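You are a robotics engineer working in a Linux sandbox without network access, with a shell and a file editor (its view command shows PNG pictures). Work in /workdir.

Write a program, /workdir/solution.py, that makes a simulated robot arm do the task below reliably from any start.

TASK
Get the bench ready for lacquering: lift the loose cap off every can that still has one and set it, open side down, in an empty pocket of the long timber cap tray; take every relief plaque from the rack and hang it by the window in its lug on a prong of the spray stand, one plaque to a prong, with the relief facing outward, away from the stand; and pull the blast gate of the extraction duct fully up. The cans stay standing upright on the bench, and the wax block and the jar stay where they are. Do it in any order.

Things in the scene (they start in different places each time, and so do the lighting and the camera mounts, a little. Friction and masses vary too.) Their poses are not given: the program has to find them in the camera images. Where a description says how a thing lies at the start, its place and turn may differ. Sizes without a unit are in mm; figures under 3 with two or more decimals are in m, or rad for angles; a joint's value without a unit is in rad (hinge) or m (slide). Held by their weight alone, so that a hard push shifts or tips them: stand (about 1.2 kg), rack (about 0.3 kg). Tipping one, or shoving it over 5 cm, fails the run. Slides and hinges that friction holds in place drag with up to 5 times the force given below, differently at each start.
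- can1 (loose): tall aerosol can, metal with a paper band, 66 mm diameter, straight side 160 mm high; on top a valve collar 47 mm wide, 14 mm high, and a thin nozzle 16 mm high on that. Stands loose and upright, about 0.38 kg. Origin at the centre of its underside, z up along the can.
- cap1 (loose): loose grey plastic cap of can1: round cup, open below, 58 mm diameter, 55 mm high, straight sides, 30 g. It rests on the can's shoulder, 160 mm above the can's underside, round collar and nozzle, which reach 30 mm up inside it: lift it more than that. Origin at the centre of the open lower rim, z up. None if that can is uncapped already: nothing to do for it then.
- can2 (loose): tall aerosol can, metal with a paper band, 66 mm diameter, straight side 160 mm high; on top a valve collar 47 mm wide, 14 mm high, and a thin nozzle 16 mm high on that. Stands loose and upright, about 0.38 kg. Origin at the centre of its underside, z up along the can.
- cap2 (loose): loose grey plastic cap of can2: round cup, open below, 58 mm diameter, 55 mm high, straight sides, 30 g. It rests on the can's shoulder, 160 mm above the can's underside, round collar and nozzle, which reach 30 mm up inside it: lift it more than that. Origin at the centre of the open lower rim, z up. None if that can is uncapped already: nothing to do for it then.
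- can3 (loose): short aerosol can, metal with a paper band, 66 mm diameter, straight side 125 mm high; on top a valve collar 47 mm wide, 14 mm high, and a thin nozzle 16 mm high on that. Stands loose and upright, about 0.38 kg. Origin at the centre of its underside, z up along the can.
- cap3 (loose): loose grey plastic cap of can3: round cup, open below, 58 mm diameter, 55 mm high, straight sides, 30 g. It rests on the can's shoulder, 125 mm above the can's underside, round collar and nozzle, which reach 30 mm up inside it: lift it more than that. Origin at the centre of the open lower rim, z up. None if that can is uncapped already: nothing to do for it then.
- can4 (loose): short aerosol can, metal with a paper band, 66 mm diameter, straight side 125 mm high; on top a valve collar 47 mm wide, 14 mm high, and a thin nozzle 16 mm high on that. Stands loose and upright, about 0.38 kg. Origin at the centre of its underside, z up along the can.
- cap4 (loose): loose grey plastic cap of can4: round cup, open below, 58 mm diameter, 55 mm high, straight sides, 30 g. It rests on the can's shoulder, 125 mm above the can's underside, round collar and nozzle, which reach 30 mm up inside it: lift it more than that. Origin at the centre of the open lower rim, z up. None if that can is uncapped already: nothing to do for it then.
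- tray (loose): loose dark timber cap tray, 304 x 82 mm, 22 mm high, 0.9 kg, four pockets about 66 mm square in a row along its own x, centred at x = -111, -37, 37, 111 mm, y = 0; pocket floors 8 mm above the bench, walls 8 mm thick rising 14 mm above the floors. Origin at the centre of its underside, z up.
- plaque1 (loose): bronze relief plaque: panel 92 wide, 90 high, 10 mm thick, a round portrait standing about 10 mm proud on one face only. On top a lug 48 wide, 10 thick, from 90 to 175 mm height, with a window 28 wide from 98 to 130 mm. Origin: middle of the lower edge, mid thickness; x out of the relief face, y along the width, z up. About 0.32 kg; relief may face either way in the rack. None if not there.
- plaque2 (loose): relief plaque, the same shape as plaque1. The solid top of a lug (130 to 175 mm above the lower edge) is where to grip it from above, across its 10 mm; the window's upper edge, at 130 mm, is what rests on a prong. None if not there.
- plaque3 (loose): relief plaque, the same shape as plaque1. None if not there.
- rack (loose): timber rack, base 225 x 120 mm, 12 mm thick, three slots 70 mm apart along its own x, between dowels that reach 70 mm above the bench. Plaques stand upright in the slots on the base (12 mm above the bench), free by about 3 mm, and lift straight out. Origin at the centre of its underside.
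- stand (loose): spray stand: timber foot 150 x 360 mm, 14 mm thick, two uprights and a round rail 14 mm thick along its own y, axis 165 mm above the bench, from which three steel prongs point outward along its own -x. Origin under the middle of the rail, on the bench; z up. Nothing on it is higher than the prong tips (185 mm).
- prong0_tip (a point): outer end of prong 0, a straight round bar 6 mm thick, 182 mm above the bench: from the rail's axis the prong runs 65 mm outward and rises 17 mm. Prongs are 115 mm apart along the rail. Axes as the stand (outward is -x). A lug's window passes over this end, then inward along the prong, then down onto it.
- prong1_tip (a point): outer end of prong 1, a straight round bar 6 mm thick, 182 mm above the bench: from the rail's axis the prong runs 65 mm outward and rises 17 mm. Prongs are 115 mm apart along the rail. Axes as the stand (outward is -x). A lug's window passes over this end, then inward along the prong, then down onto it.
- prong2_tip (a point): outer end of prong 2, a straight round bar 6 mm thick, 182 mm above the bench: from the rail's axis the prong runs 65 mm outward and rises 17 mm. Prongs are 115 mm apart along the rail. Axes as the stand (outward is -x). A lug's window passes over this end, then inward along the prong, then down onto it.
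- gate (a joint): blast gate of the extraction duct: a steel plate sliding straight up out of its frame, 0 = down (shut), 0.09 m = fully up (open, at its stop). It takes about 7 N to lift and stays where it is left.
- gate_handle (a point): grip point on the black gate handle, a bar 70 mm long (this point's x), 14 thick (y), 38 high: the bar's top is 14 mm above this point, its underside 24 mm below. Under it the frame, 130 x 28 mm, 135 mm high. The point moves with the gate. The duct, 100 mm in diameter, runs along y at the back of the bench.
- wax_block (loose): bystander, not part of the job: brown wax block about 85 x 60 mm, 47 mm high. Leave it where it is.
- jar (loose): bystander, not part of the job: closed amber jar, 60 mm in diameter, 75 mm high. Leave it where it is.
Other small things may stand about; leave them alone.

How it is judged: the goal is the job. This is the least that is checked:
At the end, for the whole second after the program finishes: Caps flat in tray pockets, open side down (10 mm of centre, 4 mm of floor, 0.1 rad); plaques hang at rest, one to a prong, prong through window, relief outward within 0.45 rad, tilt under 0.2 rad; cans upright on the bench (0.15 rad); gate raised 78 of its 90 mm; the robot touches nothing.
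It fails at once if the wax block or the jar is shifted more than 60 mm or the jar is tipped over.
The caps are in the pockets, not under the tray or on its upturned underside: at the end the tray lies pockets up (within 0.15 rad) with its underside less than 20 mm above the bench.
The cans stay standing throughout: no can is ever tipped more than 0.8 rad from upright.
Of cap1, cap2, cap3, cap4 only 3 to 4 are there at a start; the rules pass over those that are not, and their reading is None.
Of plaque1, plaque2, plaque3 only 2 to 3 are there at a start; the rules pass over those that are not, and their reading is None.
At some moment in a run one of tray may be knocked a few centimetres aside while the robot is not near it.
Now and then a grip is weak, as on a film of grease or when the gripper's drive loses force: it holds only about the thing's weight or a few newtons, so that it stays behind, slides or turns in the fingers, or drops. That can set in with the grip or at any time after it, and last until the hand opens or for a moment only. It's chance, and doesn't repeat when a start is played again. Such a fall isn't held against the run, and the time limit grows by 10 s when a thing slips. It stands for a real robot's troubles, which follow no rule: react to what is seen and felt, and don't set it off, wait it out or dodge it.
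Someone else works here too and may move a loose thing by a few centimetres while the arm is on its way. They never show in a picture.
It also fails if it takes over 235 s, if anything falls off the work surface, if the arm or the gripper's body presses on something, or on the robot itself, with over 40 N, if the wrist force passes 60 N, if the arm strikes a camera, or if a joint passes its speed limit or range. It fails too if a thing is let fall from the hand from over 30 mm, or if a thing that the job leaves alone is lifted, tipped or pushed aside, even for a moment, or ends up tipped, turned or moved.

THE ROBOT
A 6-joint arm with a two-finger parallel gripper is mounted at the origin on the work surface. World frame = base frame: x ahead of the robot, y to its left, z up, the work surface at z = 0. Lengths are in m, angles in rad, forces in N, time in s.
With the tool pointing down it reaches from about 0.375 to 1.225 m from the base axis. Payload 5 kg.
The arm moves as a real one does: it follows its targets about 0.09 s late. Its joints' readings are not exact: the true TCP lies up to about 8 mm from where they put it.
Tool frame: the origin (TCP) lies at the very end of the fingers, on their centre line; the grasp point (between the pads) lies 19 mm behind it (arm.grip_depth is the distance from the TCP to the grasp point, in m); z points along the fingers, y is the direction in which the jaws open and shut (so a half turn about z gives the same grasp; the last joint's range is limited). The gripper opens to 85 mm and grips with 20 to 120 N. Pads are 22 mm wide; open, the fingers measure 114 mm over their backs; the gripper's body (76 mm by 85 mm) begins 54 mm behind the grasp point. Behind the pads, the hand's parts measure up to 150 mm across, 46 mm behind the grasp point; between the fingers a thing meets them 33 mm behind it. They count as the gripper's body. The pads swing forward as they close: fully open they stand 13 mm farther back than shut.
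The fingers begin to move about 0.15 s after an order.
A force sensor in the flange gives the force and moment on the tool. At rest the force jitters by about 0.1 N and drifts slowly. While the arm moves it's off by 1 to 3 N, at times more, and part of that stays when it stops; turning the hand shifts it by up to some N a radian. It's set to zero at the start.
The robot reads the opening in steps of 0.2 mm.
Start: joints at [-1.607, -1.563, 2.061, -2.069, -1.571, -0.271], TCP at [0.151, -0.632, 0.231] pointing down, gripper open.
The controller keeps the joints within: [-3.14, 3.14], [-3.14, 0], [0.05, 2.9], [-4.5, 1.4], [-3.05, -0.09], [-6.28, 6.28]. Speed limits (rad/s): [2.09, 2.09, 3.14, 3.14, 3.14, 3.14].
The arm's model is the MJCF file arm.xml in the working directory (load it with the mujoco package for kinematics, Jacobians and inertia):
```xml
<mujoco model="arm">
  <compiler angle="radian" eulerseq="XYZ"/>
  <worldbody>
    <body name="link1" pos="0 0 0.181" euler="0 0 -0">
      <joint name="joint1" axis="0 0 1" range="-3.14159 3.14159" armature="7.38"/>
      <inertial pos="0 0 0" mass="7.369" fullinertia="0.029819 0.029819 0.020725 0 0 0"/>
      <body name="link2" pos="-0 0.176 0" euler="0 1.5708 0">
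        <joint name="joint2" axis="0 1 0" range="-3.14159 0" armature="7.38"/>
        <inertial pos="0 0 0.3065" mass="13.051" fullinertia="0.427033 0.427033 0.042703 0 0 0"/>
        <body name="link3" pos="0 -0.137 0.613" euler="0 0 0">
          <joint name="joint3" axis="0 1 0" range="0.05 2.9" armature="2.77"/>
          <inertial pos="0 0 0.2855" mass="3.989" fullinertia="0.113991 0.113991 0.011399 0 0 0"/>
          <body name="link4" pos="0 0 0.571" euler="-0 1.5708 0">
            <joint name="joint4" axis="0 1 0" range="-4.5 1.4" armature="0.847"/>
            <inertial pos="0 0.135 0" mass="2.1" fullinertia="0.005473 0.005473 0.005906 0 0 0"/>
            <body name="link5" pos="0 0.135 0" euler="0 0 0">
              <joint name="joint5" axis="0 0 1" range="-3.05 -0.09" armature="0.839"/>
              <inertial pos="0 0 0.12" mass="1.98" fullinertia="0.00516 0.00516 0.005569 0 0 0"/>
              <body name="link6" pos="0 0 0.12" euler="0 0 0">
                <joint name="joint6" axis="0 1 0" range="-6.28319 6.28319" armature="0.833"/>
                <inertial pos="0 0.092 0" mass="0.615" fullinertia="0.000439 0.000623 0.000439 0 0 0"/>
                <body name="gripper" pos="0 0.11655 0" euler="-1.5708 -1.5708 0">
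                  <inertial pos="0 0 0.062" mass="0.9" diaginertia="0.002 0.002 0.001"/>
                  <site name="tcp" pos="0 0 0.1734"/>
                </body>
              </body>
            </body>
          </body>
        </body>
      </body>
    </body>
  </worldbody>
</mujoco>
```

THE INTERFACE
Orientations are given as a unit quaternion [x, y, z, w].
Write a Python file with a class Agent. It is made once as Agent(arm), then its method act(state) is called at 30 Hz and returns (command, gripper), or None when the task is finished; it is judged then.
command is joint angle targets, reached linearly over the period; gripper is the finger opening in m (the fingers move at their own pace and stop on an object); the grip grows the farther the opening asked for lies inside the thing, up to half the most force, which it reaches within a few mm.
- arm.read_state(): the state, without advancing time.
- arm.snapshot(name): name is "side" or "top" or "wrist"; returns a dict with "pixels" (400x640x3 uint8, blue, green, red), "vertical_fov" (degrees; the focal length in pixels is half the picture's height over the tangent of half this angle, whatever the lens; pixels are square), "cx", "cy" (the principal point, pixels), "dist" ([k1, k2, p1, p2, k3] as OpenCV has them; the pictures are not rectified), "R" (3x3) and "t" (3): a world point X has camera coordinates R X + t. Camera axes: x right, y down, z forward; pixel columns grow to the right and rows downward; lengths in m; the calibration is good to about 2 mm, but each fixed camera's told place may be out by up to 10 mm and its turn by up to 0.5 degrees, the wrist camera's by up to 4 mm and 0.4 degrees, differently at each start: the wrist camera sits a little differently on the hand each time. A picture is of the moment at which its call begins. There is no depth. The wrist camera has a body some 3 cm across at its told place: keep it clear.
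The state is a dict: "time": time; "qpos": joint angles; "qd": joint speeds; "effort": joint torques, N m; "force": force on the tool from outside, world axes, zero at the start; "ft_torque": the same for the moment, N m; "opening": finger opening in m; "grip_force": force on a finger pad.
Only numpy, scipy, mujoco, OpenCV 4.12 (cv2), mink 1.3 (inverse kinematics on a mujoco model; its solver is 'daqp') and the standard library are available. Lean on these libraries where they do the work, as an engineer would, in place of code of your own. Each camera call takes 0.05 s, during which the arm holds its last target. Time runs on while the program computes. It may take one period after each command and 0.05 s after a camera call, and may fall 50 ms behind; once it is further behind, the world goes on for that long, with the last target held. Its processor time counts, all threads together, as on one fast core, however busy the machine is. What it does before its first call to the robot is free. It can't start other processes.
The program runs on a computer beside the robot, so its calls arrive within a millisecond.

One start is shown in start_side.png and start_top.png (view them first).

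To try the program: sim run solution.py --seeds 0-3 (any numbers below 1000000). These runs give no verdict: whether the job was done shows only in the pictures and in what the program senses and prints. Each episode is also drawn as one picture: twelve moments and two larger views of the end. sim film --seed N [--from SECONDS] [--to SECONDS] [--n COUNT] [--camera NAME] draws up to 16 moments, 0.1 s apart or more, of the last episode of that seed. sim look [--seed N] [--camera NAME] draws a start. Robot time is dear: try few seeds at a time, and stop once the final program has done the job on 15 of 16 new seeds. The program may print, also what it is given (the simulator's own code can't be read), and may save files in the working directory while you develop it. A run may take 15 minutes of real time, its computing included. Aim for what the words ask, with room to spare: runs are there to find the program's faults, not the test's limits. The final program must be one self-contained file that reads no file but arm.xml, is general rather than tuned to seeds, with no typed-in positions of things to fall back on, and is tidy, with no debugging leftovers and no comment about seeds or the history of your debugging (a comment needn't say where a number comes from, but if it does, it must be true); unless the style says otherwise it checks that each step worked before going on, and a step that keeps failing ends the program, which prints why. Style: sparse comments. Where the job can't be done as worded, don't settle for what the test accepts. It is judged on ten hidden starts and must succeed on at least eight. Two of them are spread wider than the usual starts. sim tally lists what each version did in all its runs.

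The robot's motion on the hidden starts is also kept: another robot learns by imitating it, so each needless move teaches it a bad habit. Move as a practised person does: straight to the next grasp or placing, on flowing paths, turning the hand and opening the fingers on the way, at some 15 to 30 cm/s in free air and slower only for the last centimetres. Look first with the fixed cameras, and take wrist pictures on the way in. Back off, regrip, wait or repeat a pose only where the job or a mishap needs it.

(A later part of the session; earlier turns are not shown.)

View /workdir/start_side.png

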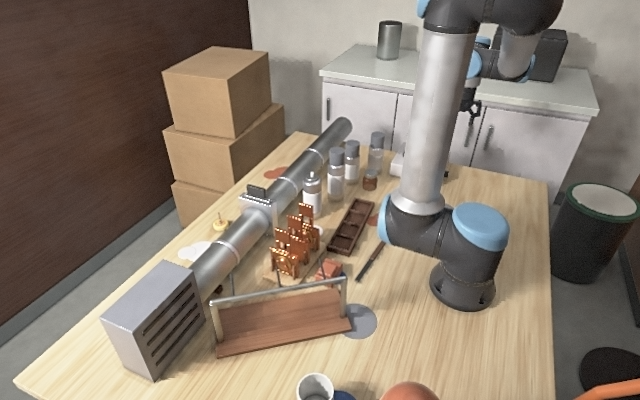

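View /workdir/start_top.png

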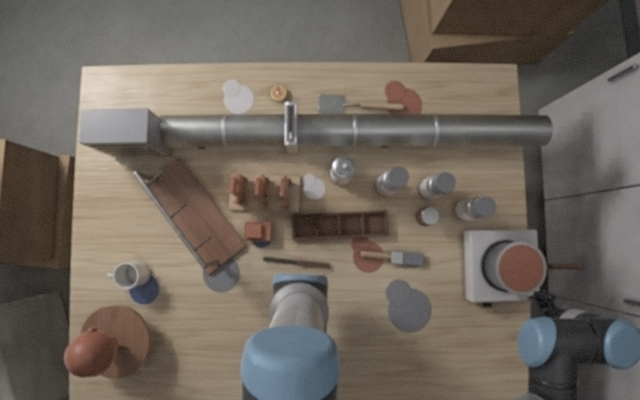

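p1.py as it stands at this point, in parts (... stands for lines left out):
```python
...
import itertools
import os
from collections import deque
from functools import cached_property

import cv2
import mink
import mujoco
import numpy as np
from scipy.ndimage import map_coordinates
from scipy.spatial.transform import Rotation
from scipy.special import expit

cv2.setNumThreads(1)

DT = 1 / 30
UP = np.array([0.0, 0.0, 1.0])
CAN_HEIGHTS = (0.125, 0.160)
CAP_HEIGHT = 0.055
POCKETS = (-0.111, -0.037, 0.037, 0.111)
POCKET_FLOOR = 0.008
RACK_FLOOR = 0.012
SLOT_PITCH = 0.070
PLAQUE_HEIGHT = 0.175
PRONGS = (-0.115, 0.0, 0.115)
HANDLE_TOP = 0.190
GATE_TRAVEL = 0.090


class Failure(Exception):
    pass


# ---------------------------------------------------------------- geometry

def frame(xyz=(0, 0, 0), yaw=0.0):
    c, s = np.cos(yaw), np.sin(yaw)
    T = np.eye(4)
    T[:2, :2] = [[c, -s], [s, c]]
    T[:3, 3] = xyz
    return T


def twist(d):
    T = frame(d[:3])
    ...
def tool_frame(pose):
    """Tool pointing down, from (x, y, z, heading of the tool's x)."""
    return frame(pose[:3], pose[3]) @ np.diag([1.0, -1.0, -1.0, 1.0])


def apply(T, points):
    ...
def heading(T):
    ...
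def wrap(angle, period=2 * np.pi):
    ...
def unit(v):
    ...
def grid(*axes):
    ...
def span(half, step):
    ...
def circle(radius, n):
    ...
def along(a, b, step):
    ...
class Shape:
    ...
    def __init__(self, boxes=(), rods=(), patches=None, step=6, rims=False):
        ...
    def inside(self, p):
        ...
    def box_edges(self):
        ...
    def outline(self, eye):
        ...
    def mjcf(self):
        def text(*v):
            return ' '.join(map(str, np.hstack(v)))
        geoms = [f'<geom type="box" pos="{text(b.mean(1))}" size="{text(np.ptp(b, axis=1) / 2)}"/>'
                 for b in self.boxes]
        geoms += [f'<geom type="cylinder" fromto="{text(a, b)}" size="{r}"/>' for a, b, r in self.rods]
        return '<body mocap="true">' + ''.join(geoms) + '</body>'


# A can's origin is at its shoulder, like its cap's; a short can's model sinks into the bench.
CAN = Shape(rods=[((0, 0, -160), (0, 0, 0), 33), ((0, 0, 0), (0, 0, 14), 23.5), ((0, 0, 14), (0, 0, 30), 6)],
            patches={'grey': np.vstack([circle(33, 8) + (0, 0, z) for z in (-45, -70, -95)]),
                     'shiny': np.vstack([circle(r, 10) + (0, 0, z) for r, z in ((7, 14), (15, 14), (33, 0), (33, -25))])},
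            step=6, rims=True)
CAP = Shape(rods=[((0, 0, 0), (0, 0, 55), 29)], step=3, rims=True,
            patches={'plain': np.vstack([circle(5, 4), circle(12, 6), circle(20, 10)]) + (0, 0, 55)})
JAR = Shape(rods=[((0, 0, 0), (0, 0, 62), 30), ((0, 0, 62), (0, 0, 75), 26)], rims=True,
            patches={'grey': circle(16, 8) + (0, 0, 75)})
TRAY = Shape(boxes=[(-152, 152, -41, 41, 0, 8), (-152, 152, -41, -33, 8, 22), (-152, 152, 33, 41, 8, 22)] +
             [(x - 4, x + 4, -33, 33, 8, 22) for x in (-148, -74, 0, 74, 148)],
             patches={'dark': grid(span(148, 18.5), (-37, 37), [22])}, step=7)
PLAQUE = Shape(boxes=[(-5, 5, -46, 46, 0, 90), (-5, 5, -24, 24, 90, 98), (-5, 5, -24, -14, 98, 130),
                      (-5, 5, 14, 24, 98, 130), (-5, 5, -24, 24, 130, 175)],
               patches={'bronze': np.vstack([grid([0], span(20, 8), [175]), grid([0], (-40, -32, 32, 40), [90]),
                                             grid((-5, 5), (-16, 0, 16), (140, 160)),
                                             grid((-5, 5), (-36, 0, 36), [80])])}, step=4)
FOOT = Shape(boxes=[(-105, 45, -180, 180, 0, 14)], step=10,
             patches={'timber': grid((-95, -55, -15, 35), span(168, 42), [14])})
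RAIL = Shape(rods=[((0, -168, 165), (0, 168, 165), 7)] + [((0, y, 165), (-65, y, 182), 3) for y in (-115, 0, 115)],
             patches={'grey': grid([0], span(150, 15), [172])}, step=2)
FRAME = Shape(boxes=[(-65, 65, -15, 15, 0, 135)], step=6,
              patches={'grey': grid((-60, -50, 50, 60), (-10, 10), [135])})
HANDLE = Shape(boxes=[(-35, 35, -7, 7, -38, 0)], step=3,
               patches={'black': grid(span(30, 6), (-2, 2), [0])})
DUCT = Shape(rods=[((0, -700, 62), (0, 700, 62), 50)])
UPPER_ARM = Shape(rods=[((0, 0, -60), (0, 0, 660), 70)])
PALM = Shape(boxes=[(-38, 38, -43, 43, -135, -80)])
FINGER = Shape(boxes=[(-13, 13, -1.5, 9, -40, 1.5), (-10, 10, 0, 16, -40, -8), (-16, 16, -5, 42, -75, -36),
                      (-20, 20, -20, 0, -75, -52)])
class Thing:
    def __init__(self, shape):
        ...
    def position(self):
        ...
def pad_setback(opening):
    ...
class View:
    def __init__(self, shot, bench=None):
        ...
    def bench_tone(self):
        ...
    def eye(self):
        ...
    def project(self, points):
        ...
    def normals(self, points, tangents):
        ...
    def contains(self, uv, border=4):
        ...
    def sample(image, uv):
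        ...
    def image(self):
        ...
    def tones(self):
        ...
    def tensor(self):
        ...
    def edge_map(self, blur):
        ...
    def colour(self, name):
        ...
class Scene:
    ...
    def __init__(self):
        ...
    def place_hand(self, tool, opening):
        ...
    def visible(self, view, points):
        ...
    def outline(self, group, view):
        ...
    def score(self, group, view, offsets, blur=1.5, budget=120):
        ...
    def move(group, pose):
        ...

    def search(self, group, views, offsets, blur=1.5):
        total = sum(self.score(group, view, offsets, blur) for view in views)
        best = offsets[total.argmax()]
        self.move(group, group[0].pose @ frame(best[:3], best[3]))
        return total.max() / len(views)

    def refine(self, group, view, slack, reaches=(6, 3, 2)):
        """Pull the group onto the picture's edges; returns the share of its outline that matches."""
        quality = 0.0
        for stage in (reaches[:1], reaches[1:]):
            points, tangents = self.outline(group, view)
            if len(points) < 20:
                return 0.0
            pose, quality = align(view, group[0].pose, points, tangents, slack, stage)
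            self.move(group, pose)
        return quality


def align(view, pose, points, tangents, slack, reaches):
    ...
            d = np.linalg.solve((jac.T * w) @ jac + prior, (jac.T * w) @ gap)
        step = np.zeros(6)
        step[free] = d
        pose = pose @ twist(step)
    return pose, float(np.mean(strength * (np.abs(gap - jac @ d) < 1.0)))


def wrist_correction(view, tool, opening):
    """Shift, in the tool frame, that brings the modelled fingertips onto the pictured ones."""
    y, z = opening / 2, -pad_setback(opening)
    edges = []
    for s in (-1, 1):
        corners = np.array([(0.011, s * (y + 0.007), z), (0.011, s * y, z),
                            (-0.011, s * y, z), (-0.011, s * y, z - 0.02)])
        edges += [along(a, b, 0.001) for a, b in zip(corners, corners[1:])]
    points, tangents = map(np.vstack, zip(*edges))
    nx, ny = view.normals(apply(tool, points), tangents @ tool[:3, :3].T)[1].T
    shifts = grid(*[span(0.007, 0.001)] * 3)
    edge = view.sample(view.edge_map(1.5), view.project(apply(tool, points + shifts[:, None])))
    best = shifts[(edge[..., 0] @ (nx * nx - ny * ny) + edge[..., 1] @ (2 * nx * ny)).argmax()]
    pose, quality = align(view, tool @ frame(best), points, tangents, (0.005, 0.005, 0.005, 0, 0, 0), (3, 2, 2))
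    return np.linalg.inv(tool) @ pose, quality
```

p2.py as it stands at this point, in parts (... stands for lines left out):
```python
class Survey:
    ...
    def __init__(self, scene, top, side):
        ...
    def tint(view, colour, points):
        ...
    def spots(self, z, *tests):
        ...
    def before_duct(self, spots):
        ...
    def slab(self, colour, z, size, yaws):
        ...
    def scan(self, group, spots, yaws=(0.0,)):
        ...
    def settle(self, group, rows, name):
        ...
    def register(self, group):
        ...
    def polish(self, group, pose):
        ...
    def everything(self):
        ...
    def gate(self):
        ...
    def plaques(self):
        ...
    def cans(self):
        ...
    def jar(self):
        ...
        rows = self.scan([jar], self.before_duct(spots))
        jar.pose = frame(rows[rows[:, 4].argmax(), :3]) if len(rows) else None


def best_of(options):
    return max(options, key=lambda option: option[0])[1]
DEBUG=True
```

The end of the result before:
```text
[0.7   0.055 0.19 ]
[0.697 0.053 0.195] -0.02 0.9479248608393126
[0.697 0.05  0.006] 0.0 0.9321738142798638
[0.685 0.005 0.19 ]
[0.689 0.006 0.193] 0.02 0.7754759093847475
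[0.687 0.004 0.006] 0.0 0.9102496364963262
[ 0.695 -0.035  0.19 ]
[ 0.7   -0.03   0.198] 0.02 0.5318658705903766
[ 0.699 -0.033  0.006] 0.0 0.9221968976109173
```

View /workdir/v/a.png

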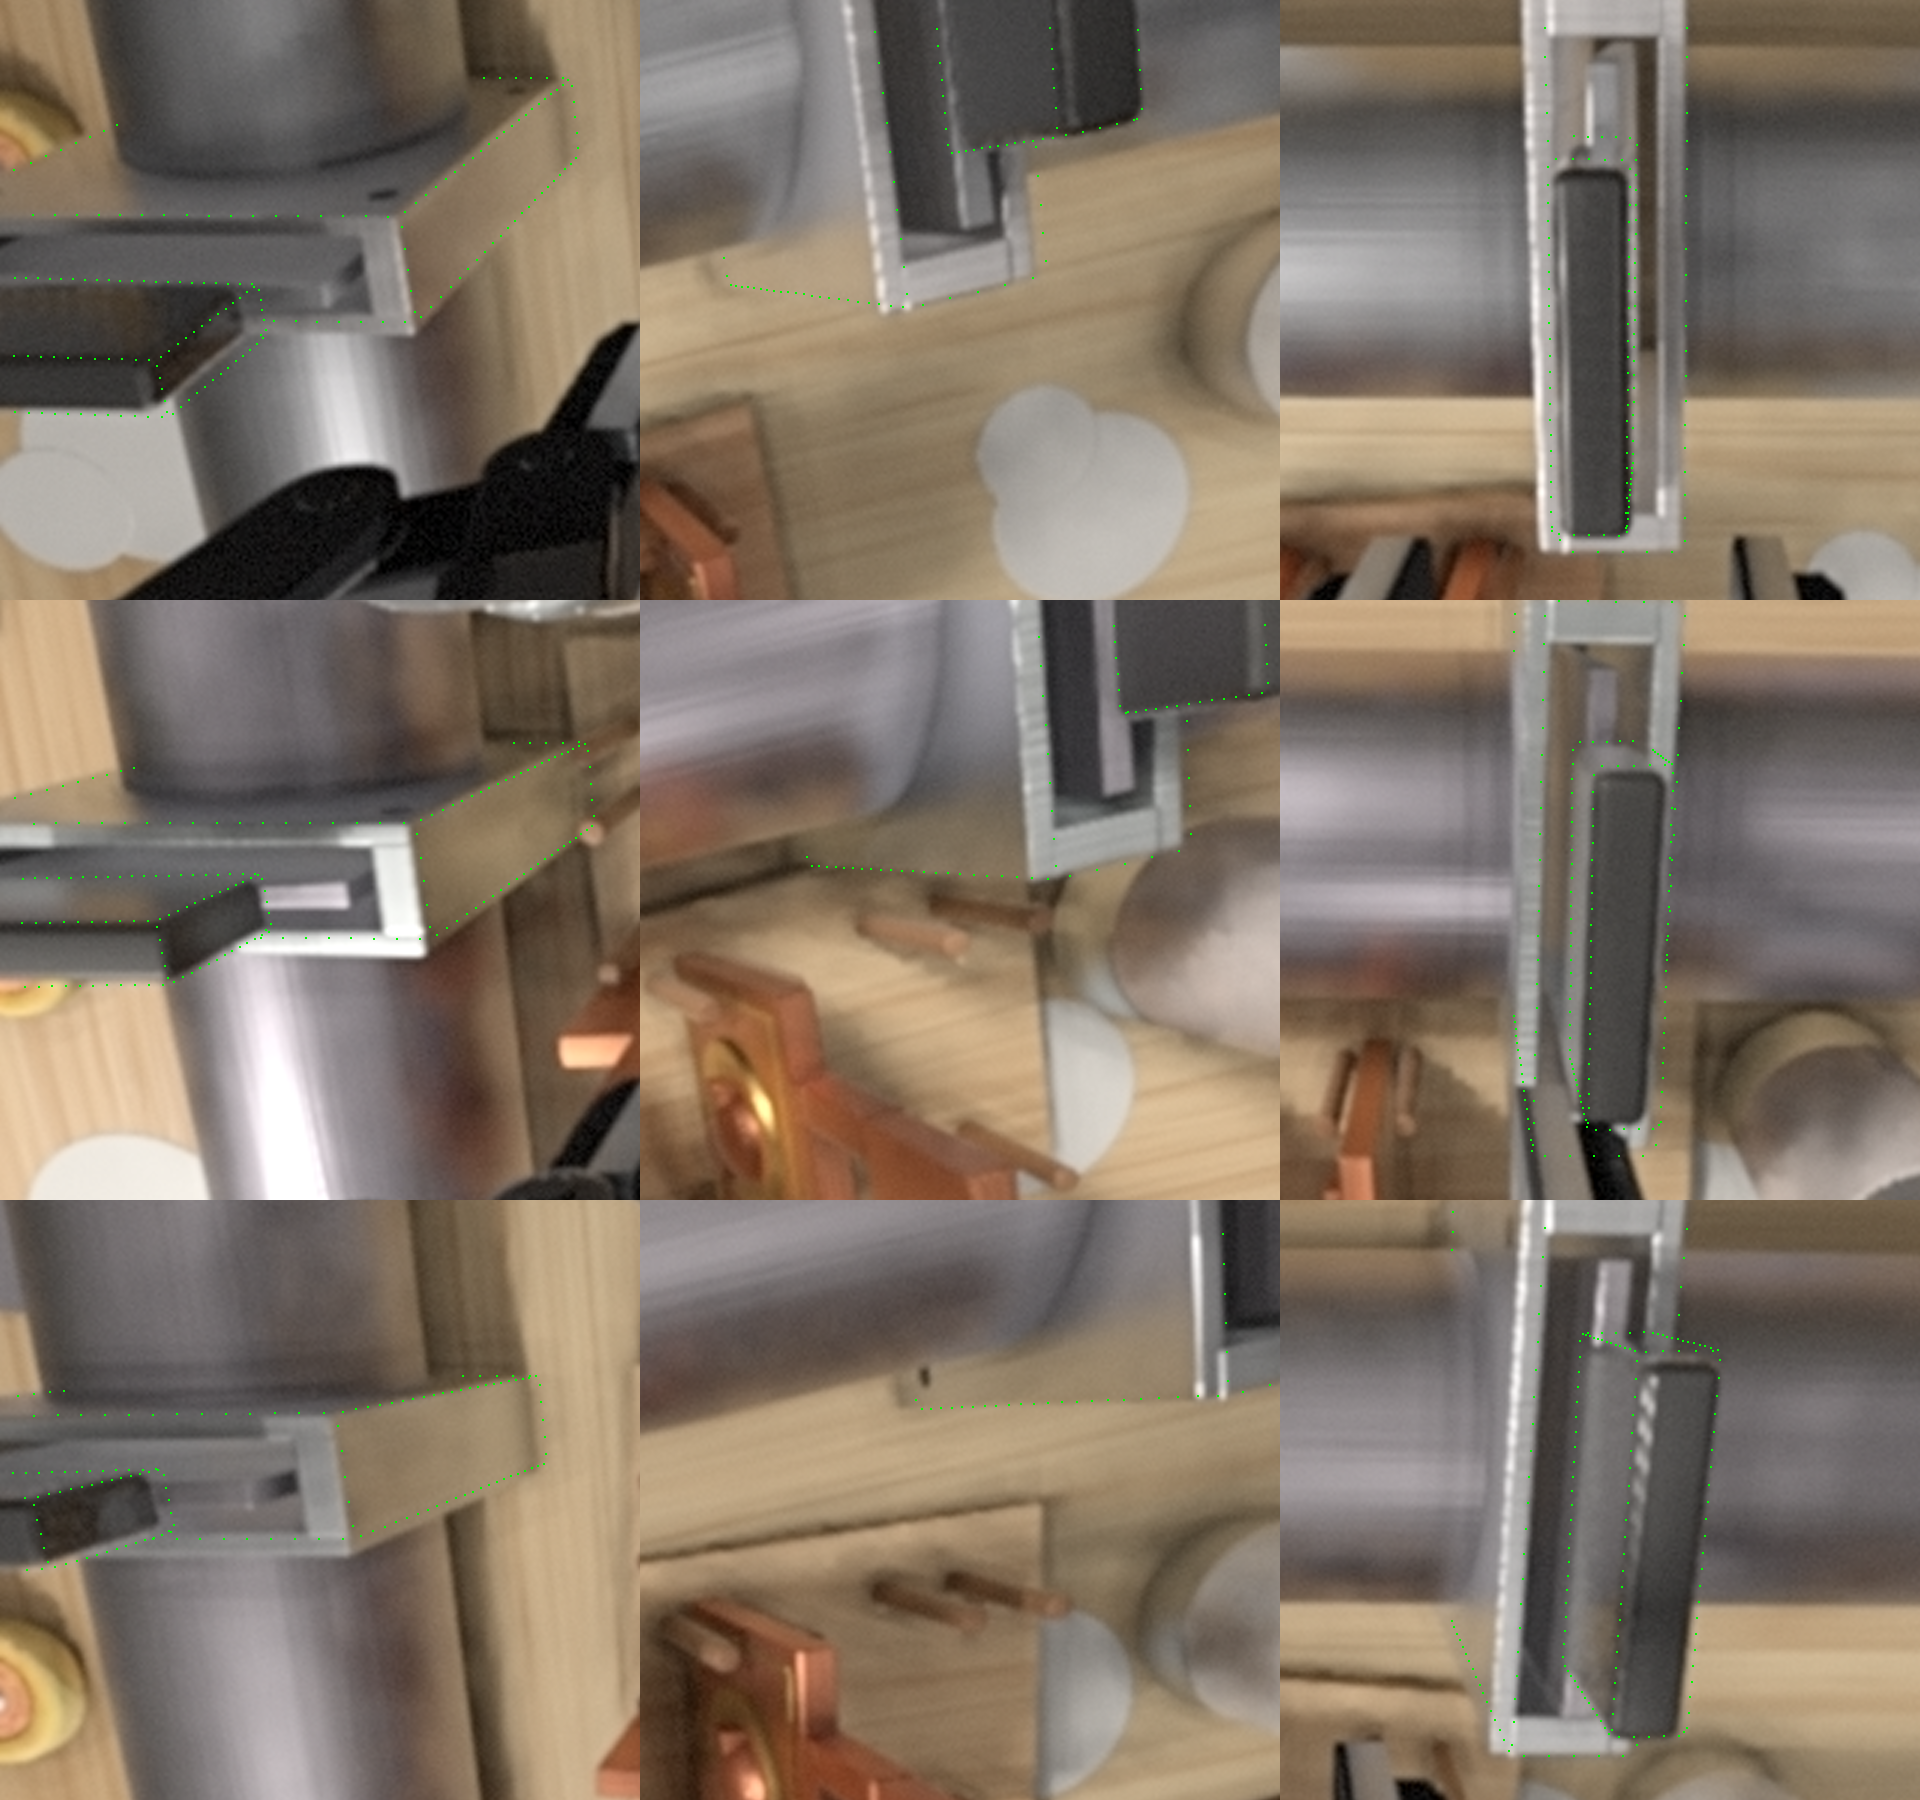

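```bash
cd /workdir; python - <<'E'
s=open('p1.py').read()
s=s.replace("HANDLE_TOP = 0.190","HANDLE_TOP = 0.189")
s=s.replace("""FRAME = Shape(boxes=[(-65, 65, -15, 15, 0, 135)], step=6,
              patches={'grey': grid((-60, -50, 50, 60), (-10, 10), [135])})""","""FRAME = Shape(boxes=[(-65, 65, -15, -10, 0, 135), (-65, 65, 10, 15, 0, 135),
                     (-65, -55, -10, 10, 0, 135), (55, 65, -10, 10, 0, 135)],
              patches={'grey': grid((-60, -50, 50, 60), (-12, 12), [135])})""")
s=s.replace("from scipy.spatial","from scipy.linalg import eigvalsh\nfrom scipy.optimize import linear_sum_assignment\nfrom scipy.spatial")
s=s.replace("from scipy.ndimage import map_coordinates\nfrom scipy.linalg import eigvalsh\n","from scipy.linalg import eigvalsh\nfrom scipy.ndimage import map_coordinates\n")
s=s.replace('''    """Tool pointing down, from (x, y, z, heading of the tool's x)."""
    return frame(pose[:3], pose[3]) @ np.diag([1.0, -1.0, -1.0, 1.0])''','''    """From (x, y, z, heading of the tool's x, pitch about the jaws' axis); no pitch points down."""
    return frame(pose[:3], pose[3]) @ twist((0, 0, 0, 0, pose[4], 0)) @ np.diag([1.0, -1.0, -1.0, 1.0])''')
a=s.index("    def refine");b=s.index("def wrist_correction")
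s=s[:a]+'''    def refine(self, group, view, slack, reaches=(6, 3, 2, 2)):
        """Pull the group onto the picture's edges; returns how well it then matches, 0 to 1."""
        points, tangents = self.outline(group, view)
        if len(points) < 20:
            return 0.0
        pose, quality = align(view, group[0].pose, points, tangents, slack, reaches)
        self.move(group, pose)
        return quality


def align(view, start, points, tangents, slack, reaches):
    """Robust fit of edge points to a picture; slack is the prior spread of each of the six freedoms.

    The quality is the matched share of the outline in the picture direction where that is least.
    """
    free = np.flatnonzero(slack)
    prior = np.diag(10.0 / np.asarray(slack, float)[free] ** 2)
    shift = np.zeros(6)
    for reach in reaches:
        pose = start @ twist(shift)
        uv, normal = view.normals(apply(pose, points), tangents @ pose[:3, :3].T)
        steps = span(reach + 1, 0.5)
        profile = view.sample(view.image, uv[:, None] + normal[:, None] * steps[:, None])
        slope = profile[:, 2:] - profile[:, :-2]
        slope = np.sqrt(slope.mean(2) ** 2 + 9 * slope.var(2))
        middle = slope[:, 1:-1]
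        peaks = (middle >= slope[:, :-2]) & (middle > slope[:, 2:])
        merit = peaks * middle / (middle + 8) * np.exp(-0.5 * (steps[2:-2] / reach) ** 2)
        rows, k = np.arange(len(points)), merit.argmax(1) + 1
        before, peak, after = slope[rows, k - 1], slope[rows, k], slope[rows, k + 1]
        gap = steps[k + 1] + 0.25 * np.clip((after - before) / (2 * peak - before - after + 1e-6), -1, 1)
        strength = peaks.any(1) * peak ** 2 / (peak ** 2 + 9)
        nudged = np.array([apply(start @ twist(shift + 1e-4 * np.eye(6)[i]), points) for i in free])
        jac = ((view.project(nudged) - uv) * normal).sum(2).T / 1e-4
        d = np.zeros(len(free))
        for scale in np.geomspace(1.5 * reach, reach / 2.5, 6):
            weighted = jac.T * (strength / (1 + ((gap - jac @ d) / scale) ** 2) ** 2)
            d = np.linalg.solve(weighted @ jac + prior, weighted @ gap - prior @ shift[free])
        shift[free] += d
    matched = strength * (np.abs(gap - jac @ d) < 1.3)
    quality = eigvalsh((normal.T * matched) @ normal, normal.T @ normal + np.eye(2))[0]
    return start @ twist(shift), float(quality)


'''+s[b:]
open('p1.py','w').write(s)
s=open('p2.py').read()
import re
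s=re.sub(r"\n *if DEBUG:.*","",s).replace("DEBUG=True\n","")
open('p2.py','w').write(s)
E
cat > p3.py <<'E'


# ------------------------------------------------------------------ motion

class Mover:
    """Leads a point along queued waypoints, smooths it and turns it into joint targets."""

    WINDOW = np.hanning(11)[1:-1] / np.hanning(11).sum()
    TURN_RATE = 1.7

    def __init__(self):
        self.model = mujoco.MjModel.from_xml_path(ARM_FILE)
        self.data = mujoco.MjData(self.model)
        self.configuration = mink.Configuration(self.model)
        self.task = mink.FrameTask('tcp', 'site', position_cost=1.0, orientation_cost=1.0)
        self.limits = [mink.ConfigurationLimit(self.model),
                       mink.VelocityLimit(self.model, {f'joint{i + 1}': 0.8 * v for i, v in enumerate(JOINT_SPEEDS)})]
        self.queue = deque()
        self.lead = self.trail = None

    def frames(self, qpos):
        """The tool's and the upper arm's frames."""
        self.data.qpos[:] = qpos
        mujoco.mj_kinematics(self.model, self.data)
        frames = []
        for part in (self.data.site('tcp'), self.data.body('link2')):
            frames.append(frame(part.xpos))
            frames[-1][:3, :3] = part.xmat.reshape(3, 3)
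        return frames

    def start(self, qpos):
        self.configuration.update(qpos)
        tool = self.frames(qpos)[0]
        self.halt(np.r_[tool[:3, 3], heading(tool), 0.0])

    def halt(self, pose):
        self.queue.clear()
        self.lead = pose.copy()
        self.trail = deque([self.lead] * len(self.WINDOW), len(self.WINDOW))

    def add(self, pose, speed):
        self.queue.append((np.array(pose, float), speed))

    @property
    def target(self):
        return self.WINDOW @ np.array(self.trail)

    @property
    def resting(self):
        return not self.queue and np.abs(self.target - self.lead).max() < 1e-4

    def step(self):
        time = DT
        while self.queue and time > 0:
            pose, speed = self.queue[0]
            gap = pose - self.lead
            needed = max(np.linalg.norm(gap[:3]) / speed, abs(gap[3]) / self.TURN_RATE, abs(gap[4]) / 0.8)
            self.lead = self.queue.popleft()[0] if needed <= time else self.lead + gap * time / needed
            time -= needed
        self.trail.append(self.lead)
        self.task.set_target(mink.SE3.from_matrix(tool_frame(self.target)))
        velocity = mink.solve_ik(self.configuration, [self.task], DT, 'daqp', damping=1e-8, limits=self.limits)
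        self.configuration.integrate_inplace(velocity, DT)
        return self.configuration.q


def hand_columns(opening):
    """The hand as upright columns: tool x, y and z of each one's foot, and its radius."""
    w = opening / 2
    side = [(0, w + 0.004, 0, 0.011), (0, w + 0.008, -0.025, 0.012), (0, w + 0.019, -0.052, 0.014),
            (0, 0.057, -0.085, 0.014), (0, 0.022, -0.052, 0.021)]
    return np.array(side + [(x, -y, z, r) for x, y, z, r in side] +
                    [(0, 0, -0.073, 0.044), (0.074, 0.014, -0.122, 0.024), (0, 0, -0.17, 0.05)])


def gaps(poses, columns, obstacles):
    """Per pose, column and obstacle: the sideways gap, and the rise that would clear the top.

    An obstacle is an upright wall with round ends: (x0, y0, x1, y1, radius, top).
    """
    turn = Rotation.from_euler('ZYX', np.c_[poses[:, 3:], np.full(len(poses), np.pi)]).as_matrix()
    feet = np.einsum('pij,cj->pci', turn, columns[:, :3]) + poses[:, None, :3]
    offset, run = feet[:, :, None, :2] - obstacles[:, :2], obstacles[:, 2:4] - obstacles[:, :2]
    t = np.clip((offset * run).sum(-1) / ((run * run).sum(-1) + 1e-12), 0, 1)
    sideways = np.linalg.norm(offset - t[..., None] * run, axis=-1) - obstacles[:, 4] - columns[:, 3, None]
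    return sideways, obstacles[:, 5] - feet[:, :, None, 2]


def clearance(poses, columns, obstacles):
    sideways, rise = gaps(poses, columns, obstacles)
    return np.where(rise > -0.008, sideways, 1.0).min((1, 2))


def arch(start, end, columns, obstacles, leave, arrive, margin=0.016):
    """The shortest rounded path over the obstacles, rising and falling by at least leave and arrive."""
    def between(s):
        poses = start + s[:, None] * (end - start)
        u = np.clip(s / 0.9, 0, 1)[:, None]
        poses[:, 3:] = start[3:] + (0.5 * u + 0.5 * u * u * (3 - 2 * u)) * (end - start)[3:]
        return poses

    s = (1 - np.cos(np.linspace(0, np.pi, 41))) / 2
    line = between(s)
    sideways, rise = gaps(line, columns, obstacles)
    wanted = np.full(sideways.shape[1:], margin)
    for i in (0, -1):
        wanted = np.where(rise[i] > -margin, np.minimum(wanted, 0.8 * sideways[i] - 0.002), wanted)
    floor = line[:, 2] + np.where(sideways < wanted, rise + margin, -1).max((1, 2))
    floor[[0, -1]] = -1

    run = np.linalg.norm((end - start)[:2]) + 1e-6
    lifts = np.r_[np.arange(0, 0.1, 0.02), np.arange(0.1, 0.36, 0.03)]
    a, b, radius = grid(leave + lifts, arrive + lifts, (0.02, 0.05, 0.15)).T[..., None]
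    z0, z1, f = start[2] + a, end[2] + b, np.minimum(0.5, radius / run)
    u, v = np.sqrt(np.minimum(s / f, 1)), np.sqrt(np.minimum((1 - s) / f, 1))
    z = z0 + (z1 - z0) * s - np.minimum(a, radius) * (1 - u) ** 2 - np.minimum(b, radius) * (1 - v) ** 2
    length = np.hypot(np.diff(z), run * np.diff(s)).sum(1) + z[:, 0] - start[2] + z[:, -1] - end[2]
    line[:, 2] = z[(length + 100 * np.maximum(floor - z, 0).max(1)).argmin()]
    return np.vstack([line, end])


def lifted(pose, height):
    return pose + np.r_[0, 0, height, 0, 0]


# --------------------------------------------------------------------- job

class Mishap(Exception):
    pass


class Agent:
    def __init__(self, arm):
        self.arm = arm
        self.scene, self.mover = Scene(), Mover()
        self.grip = 0.085
        self.forces = deque(maxlen=12)
        self.load = self.held = None
        self.rise = 0.0
        self.checked = set()
        self.pockets, self.prongs = {}, {}
        self.relief = {plaque: 0.0 for plaque in self.scene.plaques}
        self.job = self.run()

    def act(self, state):
        self.sense(state)
        self.forces.append(np.array(state['force']))
        try:
            next(self.job)
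        except StopIteration:
            return None
        except Failure as failure:
            print(f'Stopped: {failure}')
            return None
        return self.mover.step(), self.grip

    def sense(self, state):
        self.state = state
        self.tool, self.upper_arm = self.mover.frames(state['qpos'])

    def run(self):
        scene = self.scene
        self.mover.start(self.state['qpos'])
        top, side, wrist = (View(self.arm.snapshot(name)) for name in ('top', 'side', 'wrist'))
        self.bench_tone = wrist.bench
        self.correction, quality = wrist_correction(wrist, self.tool, self.state['opening'])
        if quality < 0.3:
            self.correction = frame()
        scene.upper_arm.pose = self.upper_arm
        Survey(scene, top, side).everything()
        scene.upper_arm.pose = None
        self.rack = [plaque.position.copy() for plaque in scene.plaques if plaque.pose is not None]
        yield from self.uncap_cans()
        yield from self.hang_plaques()
        yield from self.persist('open the gate', self.open_gate)
        yield from self.settle()
        print('Done')

    def persist(self, what, step, *arguments):
        for _ in range(4):
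            try:
                return (yield from step(*arguments))
            except Mishap as mishap:
                reason = mishap
                print(f'Trying to {what}: {reason}')
        raise Failure(f'could not {what}: {reason}')

    # -- moving and feeling

    def until(self, condition):
        while not condition():
            yield
            if self.load and self.state['opening'] < self.load_width - 0.003:
                self.mover.halt(self.mover.target)
                raise Mishap('it slipped from the fingers')

    def pause(self, seconds):
        end = self.state['time'] + seconds
        yield from self.until(lambda: self.state['time'] >= end)

    def distance(self, pose):
        return np.linalg.norm(self.tool[:3, 3] - pose[:3])

    def settle(self):
        yield from self.until(lambda: self.mover.resting)
        yield from self.pause(0.06)

    def feel(self, limit):
        """Finish the queued motion, unless something pushes the hand up; returns whether it did."""
        base = np.mean(self.forces, 0)[2]

        def pushed():
            return min(self.forces[-1][2], self.forces[-2][2] + 0.7 * limit) - base > limit

        yield from self.until(lambda: pushed() or self.mover.resting)
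        if not pushed():
            return False
        self.mover.halt(np.r_[self.tool[:3, 3], self.mover.target[3:]])
        return True

    def obstacles(self, *ignored):
        scene, rows = self.scene, []

        def wall(pose, a, b, radius, top):
            rows.append([*apply(pose, [a, b])[:, :2].ravel(), radius, top])

        origin = np.zeros(3)
        for can, cap in zip(scene.cans, scene.caps):
            sure = can in self.checked
            shoulder = can.position[2] if sure else max(CAN_HEIGHTS)
            wall(can.pose, origin, origin, 0.033 if sure else 0.045, shoulder)
            wall(can.pose, origin, origin, 0.024, shoulder + 0.014)
            wall(can.pose, origin, origin, 0.007, shoulder + 0.030)
            if not sure and cap not in ignored:
                wall(can.pose, origin, origin, 0.045, shoulder + CAP_HEIGHT)
        for thing in scene.caps + scene.plaques:
            if thing.pose is not None and thing is not self.load and thing not in ignored:
                if thing.shape is CAP:
                    wall(thing.pose, origin, origin, 0.029, thing.position[2] + CAP_HEIGHT)
                else:
                    wall(thing.pose, (0, -0.036, 0), (0, 0.036, 0), 0.013, thing.position[2] + 0.09)
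                    wall(thing.pose, (0, -0.02, 0), (0, 0.02, 0), 0.006, thing.position[2] + PLAQUE_HEIGHT)
        if scene.jar.pose is not None:
            wall(scene.jar.pose, origin, origin, 0.033, 0.075)
        wall(scene.duct.pose, (0, -0.8, 0), (0, 0.8, 0), 0.05, 0.115)
        wall(scene.frame.pose, (-0.055, 0, 0), (0.055, 0, 0), 0.017, 0.135)
        wall(scene.handle.pose, (-0.03, 0, 0), (0.03, 0, 0), 0.008, scene.handle.position[2])
        wall(scene.rail.pose, (0, -0.17, 0), (0, 0.17, 0), 0.008, 0.174)
        for y in PRONGS:
            wall(scene.rail.pose, (0, y, 0), (-0.065, y, 0), 0.003, 0.187)
        return np.array(rows)

    def columns(self):
        columns = hand_columns(max(self.grip, self.state['opening']))
        if self.load is None:
            return columns
        if self.load.shape is CAP:
            feet, radius = [(0, 0, 0)], 0.029
        else:
            feet, radius = grid([0], span(0.036, 0.018), [0]), 0.013
        return np.vstack([columns, np.c_[apply(self.held, feet), np.full(len(feet), radius)]])

    def travel(self, end, arrive):
        """Head for a pose over everything in the way, first rising clear of where the hand is."""
        mover = self.mover
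        mover.queue.clear()
        start = lifted(mover.lead, max(0, self.rise - mover.lead[2]))
        mover.add(start, LIFT_SPEED)
        leave = 0.015 if start[2] > mover.lead[2] else 0
        for pose in arch(start, end, self.columns(), self.obstacles(), leave, arrive):
            mover.add(pose, min(FREE_SPEED, 0.13 + 2.5 * np.linalg.norm((pose - end)[:3])))
        self.rise = 0.0 if leave == 0 else self.rise

    def approach(self, name, goal, look, way_in, meanwhile=None):
        """Go to the first pose of way_in(goal()) and creep on to the second, looking twice on the way."""
        mover = self.mover

        def head_in():
            outer, inner = way_in(goal())
            self.travel(outer, 0.02 if outer[2] - inner[2] > np.linalg.norm((outer - inner)[:2]) else 0)
            mover.add(inner, NEAR_SPEED)
            return outer

        outer = head_in()
        yield from self.until(lambda: self.tool[2, 3] > self.rise - 0.003 or not mover.queue)
        self.rise = 0.0
        if meanwhile:
            yield from meanwhile()
        yield from self.until(lambda: self.distance(outer) < 0.13 and abs(mover.target[3] - outer[3]) < 0.7)
        if len(mover.queue) > 5 and (yield from look()):
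            outer = head_in()
        for _ in range(4):
            yield from self.until(lambda: len(mover.queue) <= 1)
            yield from self.pause(0.08)
            if (yield from look()):
                pose = goal()
                if np.abs((way_in(pose)[0] - outer) * (1, 1, 0.5, 0.05, 0.05)).max() < 0.008:
                    mover.queue.clear()
                    mover.add(way_in(pose)[1], NEAR_SPEED)
                    return pose
            outer = head_in()
            yield from self.until(lambda: self.distance(outer) < 0.03 or not mover.queue)
        raise Mishap(f'the {name} is not where it was seen')

    @staticmethod
    def from_above(outer, inner):
        return lambda pose: (lifted(pose, outer), lifted(pose, inner))

    def nearest_turn(self, yaw, period):
        """The equivalent of a heading that needs the least turning within the last joint's range."""
        now = self.mover.lead[3]
        options = now + wrap(yaw - now, period) + period * np.arange(-1, 2)
        return min(options, key=lambda o: abs(o - now) + 10 * (abs(o) > 5.0))

    def freest(self, pose, opening, obstacles, *turns):
        """The pose turned about the vertical for room around the hand, and what that choice costs."""
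        poses = pose + np.outer(span(np.pi / 2, np.pi / 24), (0, 0, 0, 1, 0))
        room = clearance(poses, hand_columns(opening), obstacles)
        cost = 150 * np.maximum(0.012 - room, 0) + 15 * np.maximum(0.025 - room, 0)
        cost += np.mean([np.abs(poses[:, 3] - yaw) for yaw in (pose[3], *turns)], 0) / 2
        return poses[cost.argmin()], cost.min()

    def take(self, thing, pose, width):
        self.mover.add(pose, NEAR_SPEED)
        if (yield from self.feel(10)):
            self.rise = self.mover.lead[2] + 0.04
            raise Mishap('a finger met something on the way down')
        self.grip = max(width - 0.008, 0)
        end = self.state['time'] + 1.5
        yield from self.until(lambda: self.state['time'] > end or
                              (self.state['grip_force'] > 15 and self.state['opening'] < width + 0.002))
        yield from self.pause(0.06)
        if abs(self.state['opening'] - width) > 0.003:
            yield from self.release(width + 0.022)
            self.rise = self.mover.lead[2] + 0.05
            raise Mishap('the fingers did not close on it')
        self.load, self.load_width = thing, self.state['opening']
        self.held = np.linalg.inv(self.tool) @ thing.pose
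        self.held[1, 3] = 0

    def release(self, opening):
        if self.load:
            self.load.pose = self.tool @ self.held
        self.load, self.grip = None, min(opening, 0.085)
        end, enough = self.state['time'] + 1.0, (self.state['opening'] + self.grip) / 2
        yield from self.until(lambda: self.state['opening'] > enough or self.state['time'] > end)

    # -- looking

    def look(self):
        self.sense(self.arm.read_state())
        view = View(self.arm.snapshot('wrist'), self.bench_tone)
        view.tool = self.tool
        view.extrinsic = view.extrinsic @ self.tool @ self.correction @ np.linalg.inv(self.tool)
        self.scene.place_hand(self.tool, self.state['opening'])
        if self.load:
            self.load.pose = self.tool @ self.held
        return view

    def locate(self, group, view, slack, offsets, sure=0.5, enough=0.35):
        """Fit a group where it is expected or, failing that, within the offsets."""
        scene, start = self.scene, group[0].pose
        options = [(scene.refine(group, view, slack), group[0].pose)]
        yield
        if options[0][0] < sure:
            scene.move(group, start)
            view.edge_map(2.5)
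            yield
            scene.search(group, [view], offsets, 2.5)
            yield
            turns = span(0.02, 0.02) if slack[5] else [0]
            scene.search(group, [view], grid(span(0.004, 0.001), span(0.004, 0.001), span(0.003, 0.003), turns), 1.0)
            yield
            options.append((scene.refine(group, view, slack, (3, 2, 2)), group[0].pose))
        quality, pose = max(options, key=lambda option: option[0])
        scene.move(group, pose if quality >= enough else start)
        return quality >= enough

    def in_sight(self, view, thing, height, radius):
        return self.scene.visible(view, circle(radius, 8) + thing.position + height * UP).mean() > 0.8

    def locate_can(self, view, index):
        """Find a can and tell its height and whether it wears a cap."""
        scene = self.scene
        can, cap = scene.cans[index], scene.caps[index]
        before = can.pose, cap.pose

        def group():
            return [can] if cap.pose is None else [can, cap]

        def looks_right():
            lid = apply(can.pose, CAP.patches['plain'] - (cap.pose is None) * 0.041 * UP)
            plain = view.sample(view.colour('plain'), view.project(lid)[None]).mean()
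            return (plain > 0.65) == (cap.pose is not None)

        found = scene.refine(group(), view, ROUND) > 0.4
        yield
        if not (found and looks_right()):
            options = []
            for height, capped in itertools.product(CAN_HEIGHTS, (True, False)):
                can.pose = frame((*before[0][:2, 3], height + 0.002))
                cap.pose = can.pose if capped else None
                yield
                score = scene.search(group(), [view], grid(span(0.048, 0.004), span(0.048, 0.004), [0], [0]), 2.5)
                options.append((score, (can.pose, cap.pose)))
            can.pose, cap.pose = best_of(options)
            yield
            found = scene.refine(group(), view, ROUND) > 0.35 and looks_right()
        if found:
            self.checked.add(can)
        else:
            can.pose, cap.pose = before
        return found

    def glance(self, view):
        """Use a picture taken for something else to check the cans in it."""
        for index, (can, cap) in enumerate(zip(self.scene.cans, self.scene.caps)):
            if can not in self.checked and self.in_sight(view, can, 0.035 if cap.pose is None else 0.06, 0.03):
                yield from self.locate_can(view, index)

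    def check_load(self, view):
        """Measure how the load sits in the fingers."""
        load = self.load
        if load.shape is CAP:
            slack, offsets = (0.01, 0.001, 0.01, 0, 0.1, 0), grid(span(0.012, 0.002), [0], span(0.03, 0.002), [0])
        else:
            slack, offsets = (0.002, 0.01, 0.01, 0.1, 0.02, 0), grid([0], span(0.012, 0.002), span(0.03, 0.002), [0])
        if (yield from self.locate([load], view, slack, offsets, 0.4, 0.3)):
            self.held = np.linalg.inv(view.tool) @ load.pose

    # -- caps

    def uncap_cans(self):
        scene = self.scene
        while True:
            waiting = [i for i, (can, cap) in enumerate(zip(scene.cans, scene.caps))
                       if cap not in self.pockets and (cap.pose is not None or can not in self.checked)]
            if not waiting:
                return
            rack = np.mean(self.rack, 0)
            index = max(waiting, key=lambda i: (scene.caps[i].pose is not None,
                                                np.linalg.norm(scene.cans[i].position - rack)))
            yield from self.persist('move a cap to the tray', self.uncap, index)

    def uncap(self, index):
        if self.load is None and not (yield from self.pick_cap(index)):
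            return
        yield from self.place_cap(self.scene.caps[index])

    def pick_cap(self, index):
        scene = self.scene
        can, cap = scene.cans[index], scene.caps[index]
        yaw = self.mover.lead[3]
        placing = self.choose_pocket(cap, can.position)[1][3]

        def goal():
            height = can.position[2] if can in self.checked else max(CAN_HEIGHTS)
            pose = np.r_[can.position[:2], height + CAP_HEIGHT - CAP_DEPTH, yaw, 0]
            obstacles = self.obstacles(cap)
            others = np.linalg.norm(obstacles[:, :2] - pose[:2], axis=1) > 1e-3
            return self.freest(pose, CAP_OPENING, obstacles[others], placing)[0]

        def look():
            view = self.look()
            found = yield from self.locate_can(view, index)
            yield from self.glance(view)
            return found

        pose = yield from self.approach('can', goal, look, self.from_above(CAP_DEPTH + 0.04, CAP_DEPTH + 0.005),
                                        lambda: self.leave(CAP_OPENING))
        if cap.pose is None:
            return False
        cap.pose = frame(cap.position, pose[3])
        yield from self.take(cap, pose, 0.058)
        self.rise = pose[2] + 0.042
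        return True

    def leave(self, opening):
        """On the way to the next grasp: set the fingers, and see that the last thing stayed put."""
        self.grip = opening
        view = self.look()
        for thing in [*self.pockets, *self.prongs]:
            if thing not in self.checked:
                self.checked.add(thing)
                slack = ROUND if thing.shape is CAP else (0.01, 0.01, 0.003, 0.1, 0.1, 0.2)
                yield from self.locate([thing], view, slack, grid(span(0.008, 0.002), span(0.008, 0.002), [0], [0]))
        yield from self.glance(view)

    def pocket_pose(self, pocket, yaw):
        floor = apply(self.scene.tray.pose, (pocket, 0, POCKET_FLOOR))
        return np.r_[floor + (CAP_HEIGHT - CAP_DEPTH) * UP, yaw, 0]

    def choose_pocket(self, cap, source):
        scene = self.scene
        free = [x for x in POCKETS if x not in self.pockets.values()]
        obstacles = self.obstacles(cap)
        options = [self.freest(self.pocket_pose(x, self.mover.lead[3]), CAP_RELEASE, obstacles) for x in free]
        sources = [source] + [c.position for c in scene.caps
                              if c is not cap and c.pose is not None and c not in self.pockets]
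        costs = [[cost + 20 * np.sum((pose[:2] - s[:2]) ** 2) for pose, cost in options] for s in sources[:len(free)]]
        best = linear_sum_assignment(costs)[1][0]
        return free[best], options[best][0]

    def place_cap(self, cap):
        scene = self.scene
        pocket, first = self.choose_pocket(cap, self.tool[:3, 3])

        def goal():
            pose = self.freest(self.pocket_pose(pocket, first[3]), CAP_RELEASE, self.obstacles())[0]
            floor = apply(scene.tray.pose, (pocket, 0, POCKET_FLOOR))
            pose[:3] += floor - (tool_frame(pose) @ self.held)[:3, 3]
            return pose

        def look():
            view = self.look()
            yield from self.check_load(view)
            offsets = grid(span(0.05, 0.005), span(0.05, 0.005), [0], span(0.15, 0.05))
            return (yield from self.locate([scene.tray, *self.pockets], view, FLAT, offsets, 0.55))

        pose = yield from self.approach('tray', goal, look, self.from_above(0.06, 0.022))
        self.mover.add(lifted(pose, 0.006), 0.06)
        self.mover.add(lifted(pose, -0.005), 0.025)
        touched = yield from self.feel(5)
        if touched and self.tool[2, 3] > pose[2] + 0.007:
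            self.rise = self.tool[2, 3] + 0.02
            raise Mishap('the cap met the wall of its pocket')
        yield from self.release(CAP_RELEASE)
        cap.pose = frame(cap.position)
        self.pockets[cap] = pocket
        self.rise = cap.position[2] + CAP_HEIGHT + 0.012

    # -- plaques

    def hang_plaques(self):
        scene = self.scene
        while True:
            waiting = [p for p in scene.plaques if p.pose is not None and p not in self.prongs]
            if not waiting:
                return
            plaque = min(waiting, key=lambda p: np.linalg.norm(p.position - scene.rail.position))
            yield from self.persist('hang a plaque', self.hang, plaque)

    def hang(self, plaque):
        if self.load is None:
            yield from self.pick_plaque(plaque)
        yield from self.place_plaque(plaque)

    def read_relief(self, view, plaque):
        """The portrait has a gilt ring: a face with gilt is the relief's, a face without is the back."""
        eye = apply(np.linalg.inv(plaque.pose), view.eye)
        side, slant = np.sign(eye[0]), abs(unit(eye - 0.045 * UP)[0])
        ring = np.vstack([circle(r, 24) for r in (0.021, 0.025, 0.029)])[:, [2, 0, 1]] + (0.007 * side, 0, 0.046)
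        ring = apply(plaque.pose, ring)
        ring = ring[self.scene.visible(view, ring)]
        if len(ring) > 20 and slant > 0.1:
            red, yellow = (view.sample(tone, view.project(ring)[None])[0] for tone in view.tones[:2])
            gilt = np.mean((yellow > red) & (yellow > 0.3))
            self.relief[plaque] += side * np.clip(8 * gilt - 1, -1, 2) * min(slant, 0.3) * len(ring) / 72

    def pick_plaque(self, plaque):
        scene = self.scene

        def goal():
            grasp = apply(plaque.pose, (0, 0, PLAQUE_HEIGHT - LUG_DEPTH))
            return np.r_[grasp, self.nearest_turn(heading(plaque.pose) + np.pi / 2, np.pi), 0]

        def look():
            view = self.look()
            racked = [plaque] + [p for p in scene.plaques if p.pose is not None and p is not plaque and p not in self.prongs]
            offsets = grid(span(0.032, 0.004), span(0.04, 0.004), [0], span(0.16, 0.08))
            seen = []
            for each in racked:
                if self.in_sight(view, each, 0.185, 0.015) and (yield from self.locate([each], view, FLAT, offsets)):
                    seen.append(each)
            for each in seen:
                self.read_relief(view, each)
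            return plaque in seen

        pose = yield from self.approach('plaque', goal, look, self.from_above(LUG_DEPTH + 0.04, LUG_DEPTH + 0.005),
                                        lambda: self.leave(LUG_OPENING))
        if self.relief[plaque] < 0:
            plaque.pose = plaque.pose @ frame(yaw=np.pi)
            self.relief[plaque] *= -1
        yield from self.take(plaque, pose, 0.010)
        self.rise = pose[2] + 0.068

    def place_plaque(self, plaque):
        scene = self.scene
        free = [y for y in PRONGS if y not in self.prongs.values()]
        prong = min(free, key=lambda y: np.linalg.norm(apply(scene.rail.pose, (-0.065, y, 0.18)) - self.tool[:3, 3]))

        def on_prong(out, play):
            """Tool pose with the plaque this far out from the rail and this much play over the prong."""
            edge = apply(scene.rail.pose, (-out, prong, 0.168 + (out + 0.005) * 17 / 65 + play))
            facing = heading(self.held @ frame(yaw=0))
            yaw = self.nearest_turn(heading(scene.rail.pose) + np.pi + np.sign(facing) * np.pi / 2, 2 * np.pi)
            pose = np.r_[0, 0, 0, yaw, 0]
            pose[:3] = edge - apply(tool_frame(pose) @ self.held, (0, 0, 0.130))
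            return pose

        def look():
            view = self.look()
            yield from self.check_load(view)
            offsets = grid(span(0.04, 0.004), span(0.04, 0.004), [0], span(0.08, 0.04))
            found = yield from self.locate([scene.rail], view, FLAT, offsets)
            scene.foot.pose = scene.rail.pose
            return found

        yield from self.approach('stand', lambda: None, look, lambda _: (on_prong(0.112, 0.013), on_prong(0.082, 0.012)))
        self.mover.add(on_prong(0.022, 0.011), NEAR_SPEED)
        self.mover.add(on_prong(0.017, 0.005), 0.04)
        self.mover.add(on_prong(0.017, -0.005), 0.02)
        yield from self.feel(4.5)
        yield from self.release(0.028)
        self.prongs[plaque] = prong
        self.rise = self.mover.lead[2] + LUG_DEPTH + 0.012

    # -- gate

    def open_gate(self):
        scene, mover = self.scene, self.mover
        handle = scene.handle

        def goal():
            return np.r_[handle.position - HANDLE_DEPTH * UP, self.nearest_turn(heading(handle.pose), np.pi), 0]

        def look():
            offsets = grid(span(0.02, 0.002), span(0.02, 0.002), span(0.004, 0.004), [0])
            return (yield from self.locate([handle, scene.frame], self.look(), (0.01, 0.01, 0.003, 0, 0, 0.02), offsets))

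        pose = yield from self.approach('gate', goal, look, self.from_above(HANDLE_DEPTH + 0.04, HANDLE_DEPTH + 0.005),
                                        lambda: self.leave(0.04))
        yield from self.take(handle, pose, 0.014)
        base = self.forces[0]
        mover.add(lifted(pose, GATE_TRAVEL - 0.008), 0.09)
        mover.add(lifted(pose, GATE_TRAVEL + 0.005), 0.015)
        yield from self.until(lambda: self.tool[2, 3] > pose[2] + GATE_TRAVEL - 0.007)
        drag = base[2] - np.median(self.forces, 0)[2]
        yield from self.until(lambda: base[2] - self.forces[-1][2] > min(drag + 8, 45) or mover.resting)
        mover.halt(np.r_[self.tool[:3, 3], pose[3:]])
        yield from self.release(0.04)
        mover.add(lifted(mover.lead, HANDLE_DEPTH + 0.025), LIFT_SPEED)
        yield from self.settle()
        self.look()
E
python - <<'E'
s=open('/workdir/p1.py').read()
s=s.replace("""GATE_TRAVEL = 0.090
""","""GATE_TRAVEL = 0.090

ARM_FILE = 'arm.xml'
JOINT_SPEEDS = (2.09, 2.09, 3.14, 3.14, 3.14, 3.14)
FREE_SPEED, LIFT_SPEED, NEAR_SPEED = 0.28, 0.16, 0.09
CAP_DEPTH, LUG_DEPTH, HANDLE_DEPTH = 0.036, 0.030, 0.030  # fingertips below the top of the thing
CAP_OPENING, CAP_RELEASE, LUG_OPENING = 0.080, 0.068, 0.036

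# How far a fit may stray in x, y, z and in turning about them.
ROUND = (0.01, 0.01, 0.003, 0, 0, 0)
FLAT = (0.01, 0.01, 0.003, 0, 0, 0.05)
""").replace("import os\n","")
open('/workdir/p1.py','w').write(s)
E
cat > wrap.py <<'E'

# ---- dev wrapper
import pickle as _pk, time as _tm, hashlib as _h, traceback as _tb
_Base=Agent
class _Arm:
    def __init__(s,arm,ag): s.a=arm;s.ag=ag
    def read_state(s): return s.a.read_state()
    def snapshot(s,n):
        st=s.a.read_state();c=s.a.snapshot(n);s.ag.shots.append(dict(name=n,st=st,shot=c,fits=[]));return c
_print=print
_ag=[None]
def print(*a): _print('%6.2f'%_ag[0].state['time'],*a)
_refine=Scene.refine
def _ref(sc,group,view,*a,**k):
    p0=group[0].pose;q=_refine(sc,group,view,*a,**k);ag=_ag[0]
    i=sc.things.index(group[0]);nm=[n for n,v in globals().items() if v is group[0].shape][0]
    sh=next((x for x in ag.shots[::-1] if x['shot']['pixels'] is view.pixels),None)
    if sh is not None: sh['fits'].append(dict(nm=nm,i=i,g=[sc.things.index(t) for t in group],q=q,p0=p0,poses=[t.pose for t in sc.things],ext=view.extrinsic,bench=view.bench,tool=getattr(view,'tool',None)))
    return q
Scene.refine=_ref
class Agent(_Base):
    def __init__(s,arm):
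        s.shots=[];s.log=[];_ag[0]=s;s.ev=[];s.t_last=None
        super().__init__(_Arm(arm,s))
    def act(s,st):
        t=_tm.process_time()
        try: r=super().act(st)
        except Exception: _print(_tb.format_exc()); r=None
        s.log.append((st,None if r is None else r[0],s.grip,_tm.process_time()-t,s.mover.target,len(s.mover.queue)))
        if r is None or (st['time']>225 and not s.t_last):
            s.t_last=1
            n=_h.md5(s.shots[0]['shot']['R'].tobytes()).hexdigest()[:4]
            _print('log',n,'relief',[round(float(v),2) for v in s.relief.values()])
            _pk.dump((s.shots,s.log),open(f'data/r_{n}.pkl','wb'))
        return r
E
cat > mk.sh <<'E'
cd /workdir; cat p1.py p2.py p3.py > solution.py; cat solution.py wrap.py > trial.py
E
sh mk.sh; time sim run trial.py --seeds 0
```

```text
seed 0: stopped at 6.83 s: the force at the wrist passed 60 N (6.83 s, 1.32 s of it while the program computed)
  peaks (forces smoothed over 0.04 s; joint_speed as a share of its limit): {'wrist_N': 62.24, 'joint_speed': 0.37}
seed 0 drawn, picture: /workdir/pics/film_16_0.png
1 run

real	0m29.193s
user	0m0.033s
sys	0m0.029s
```

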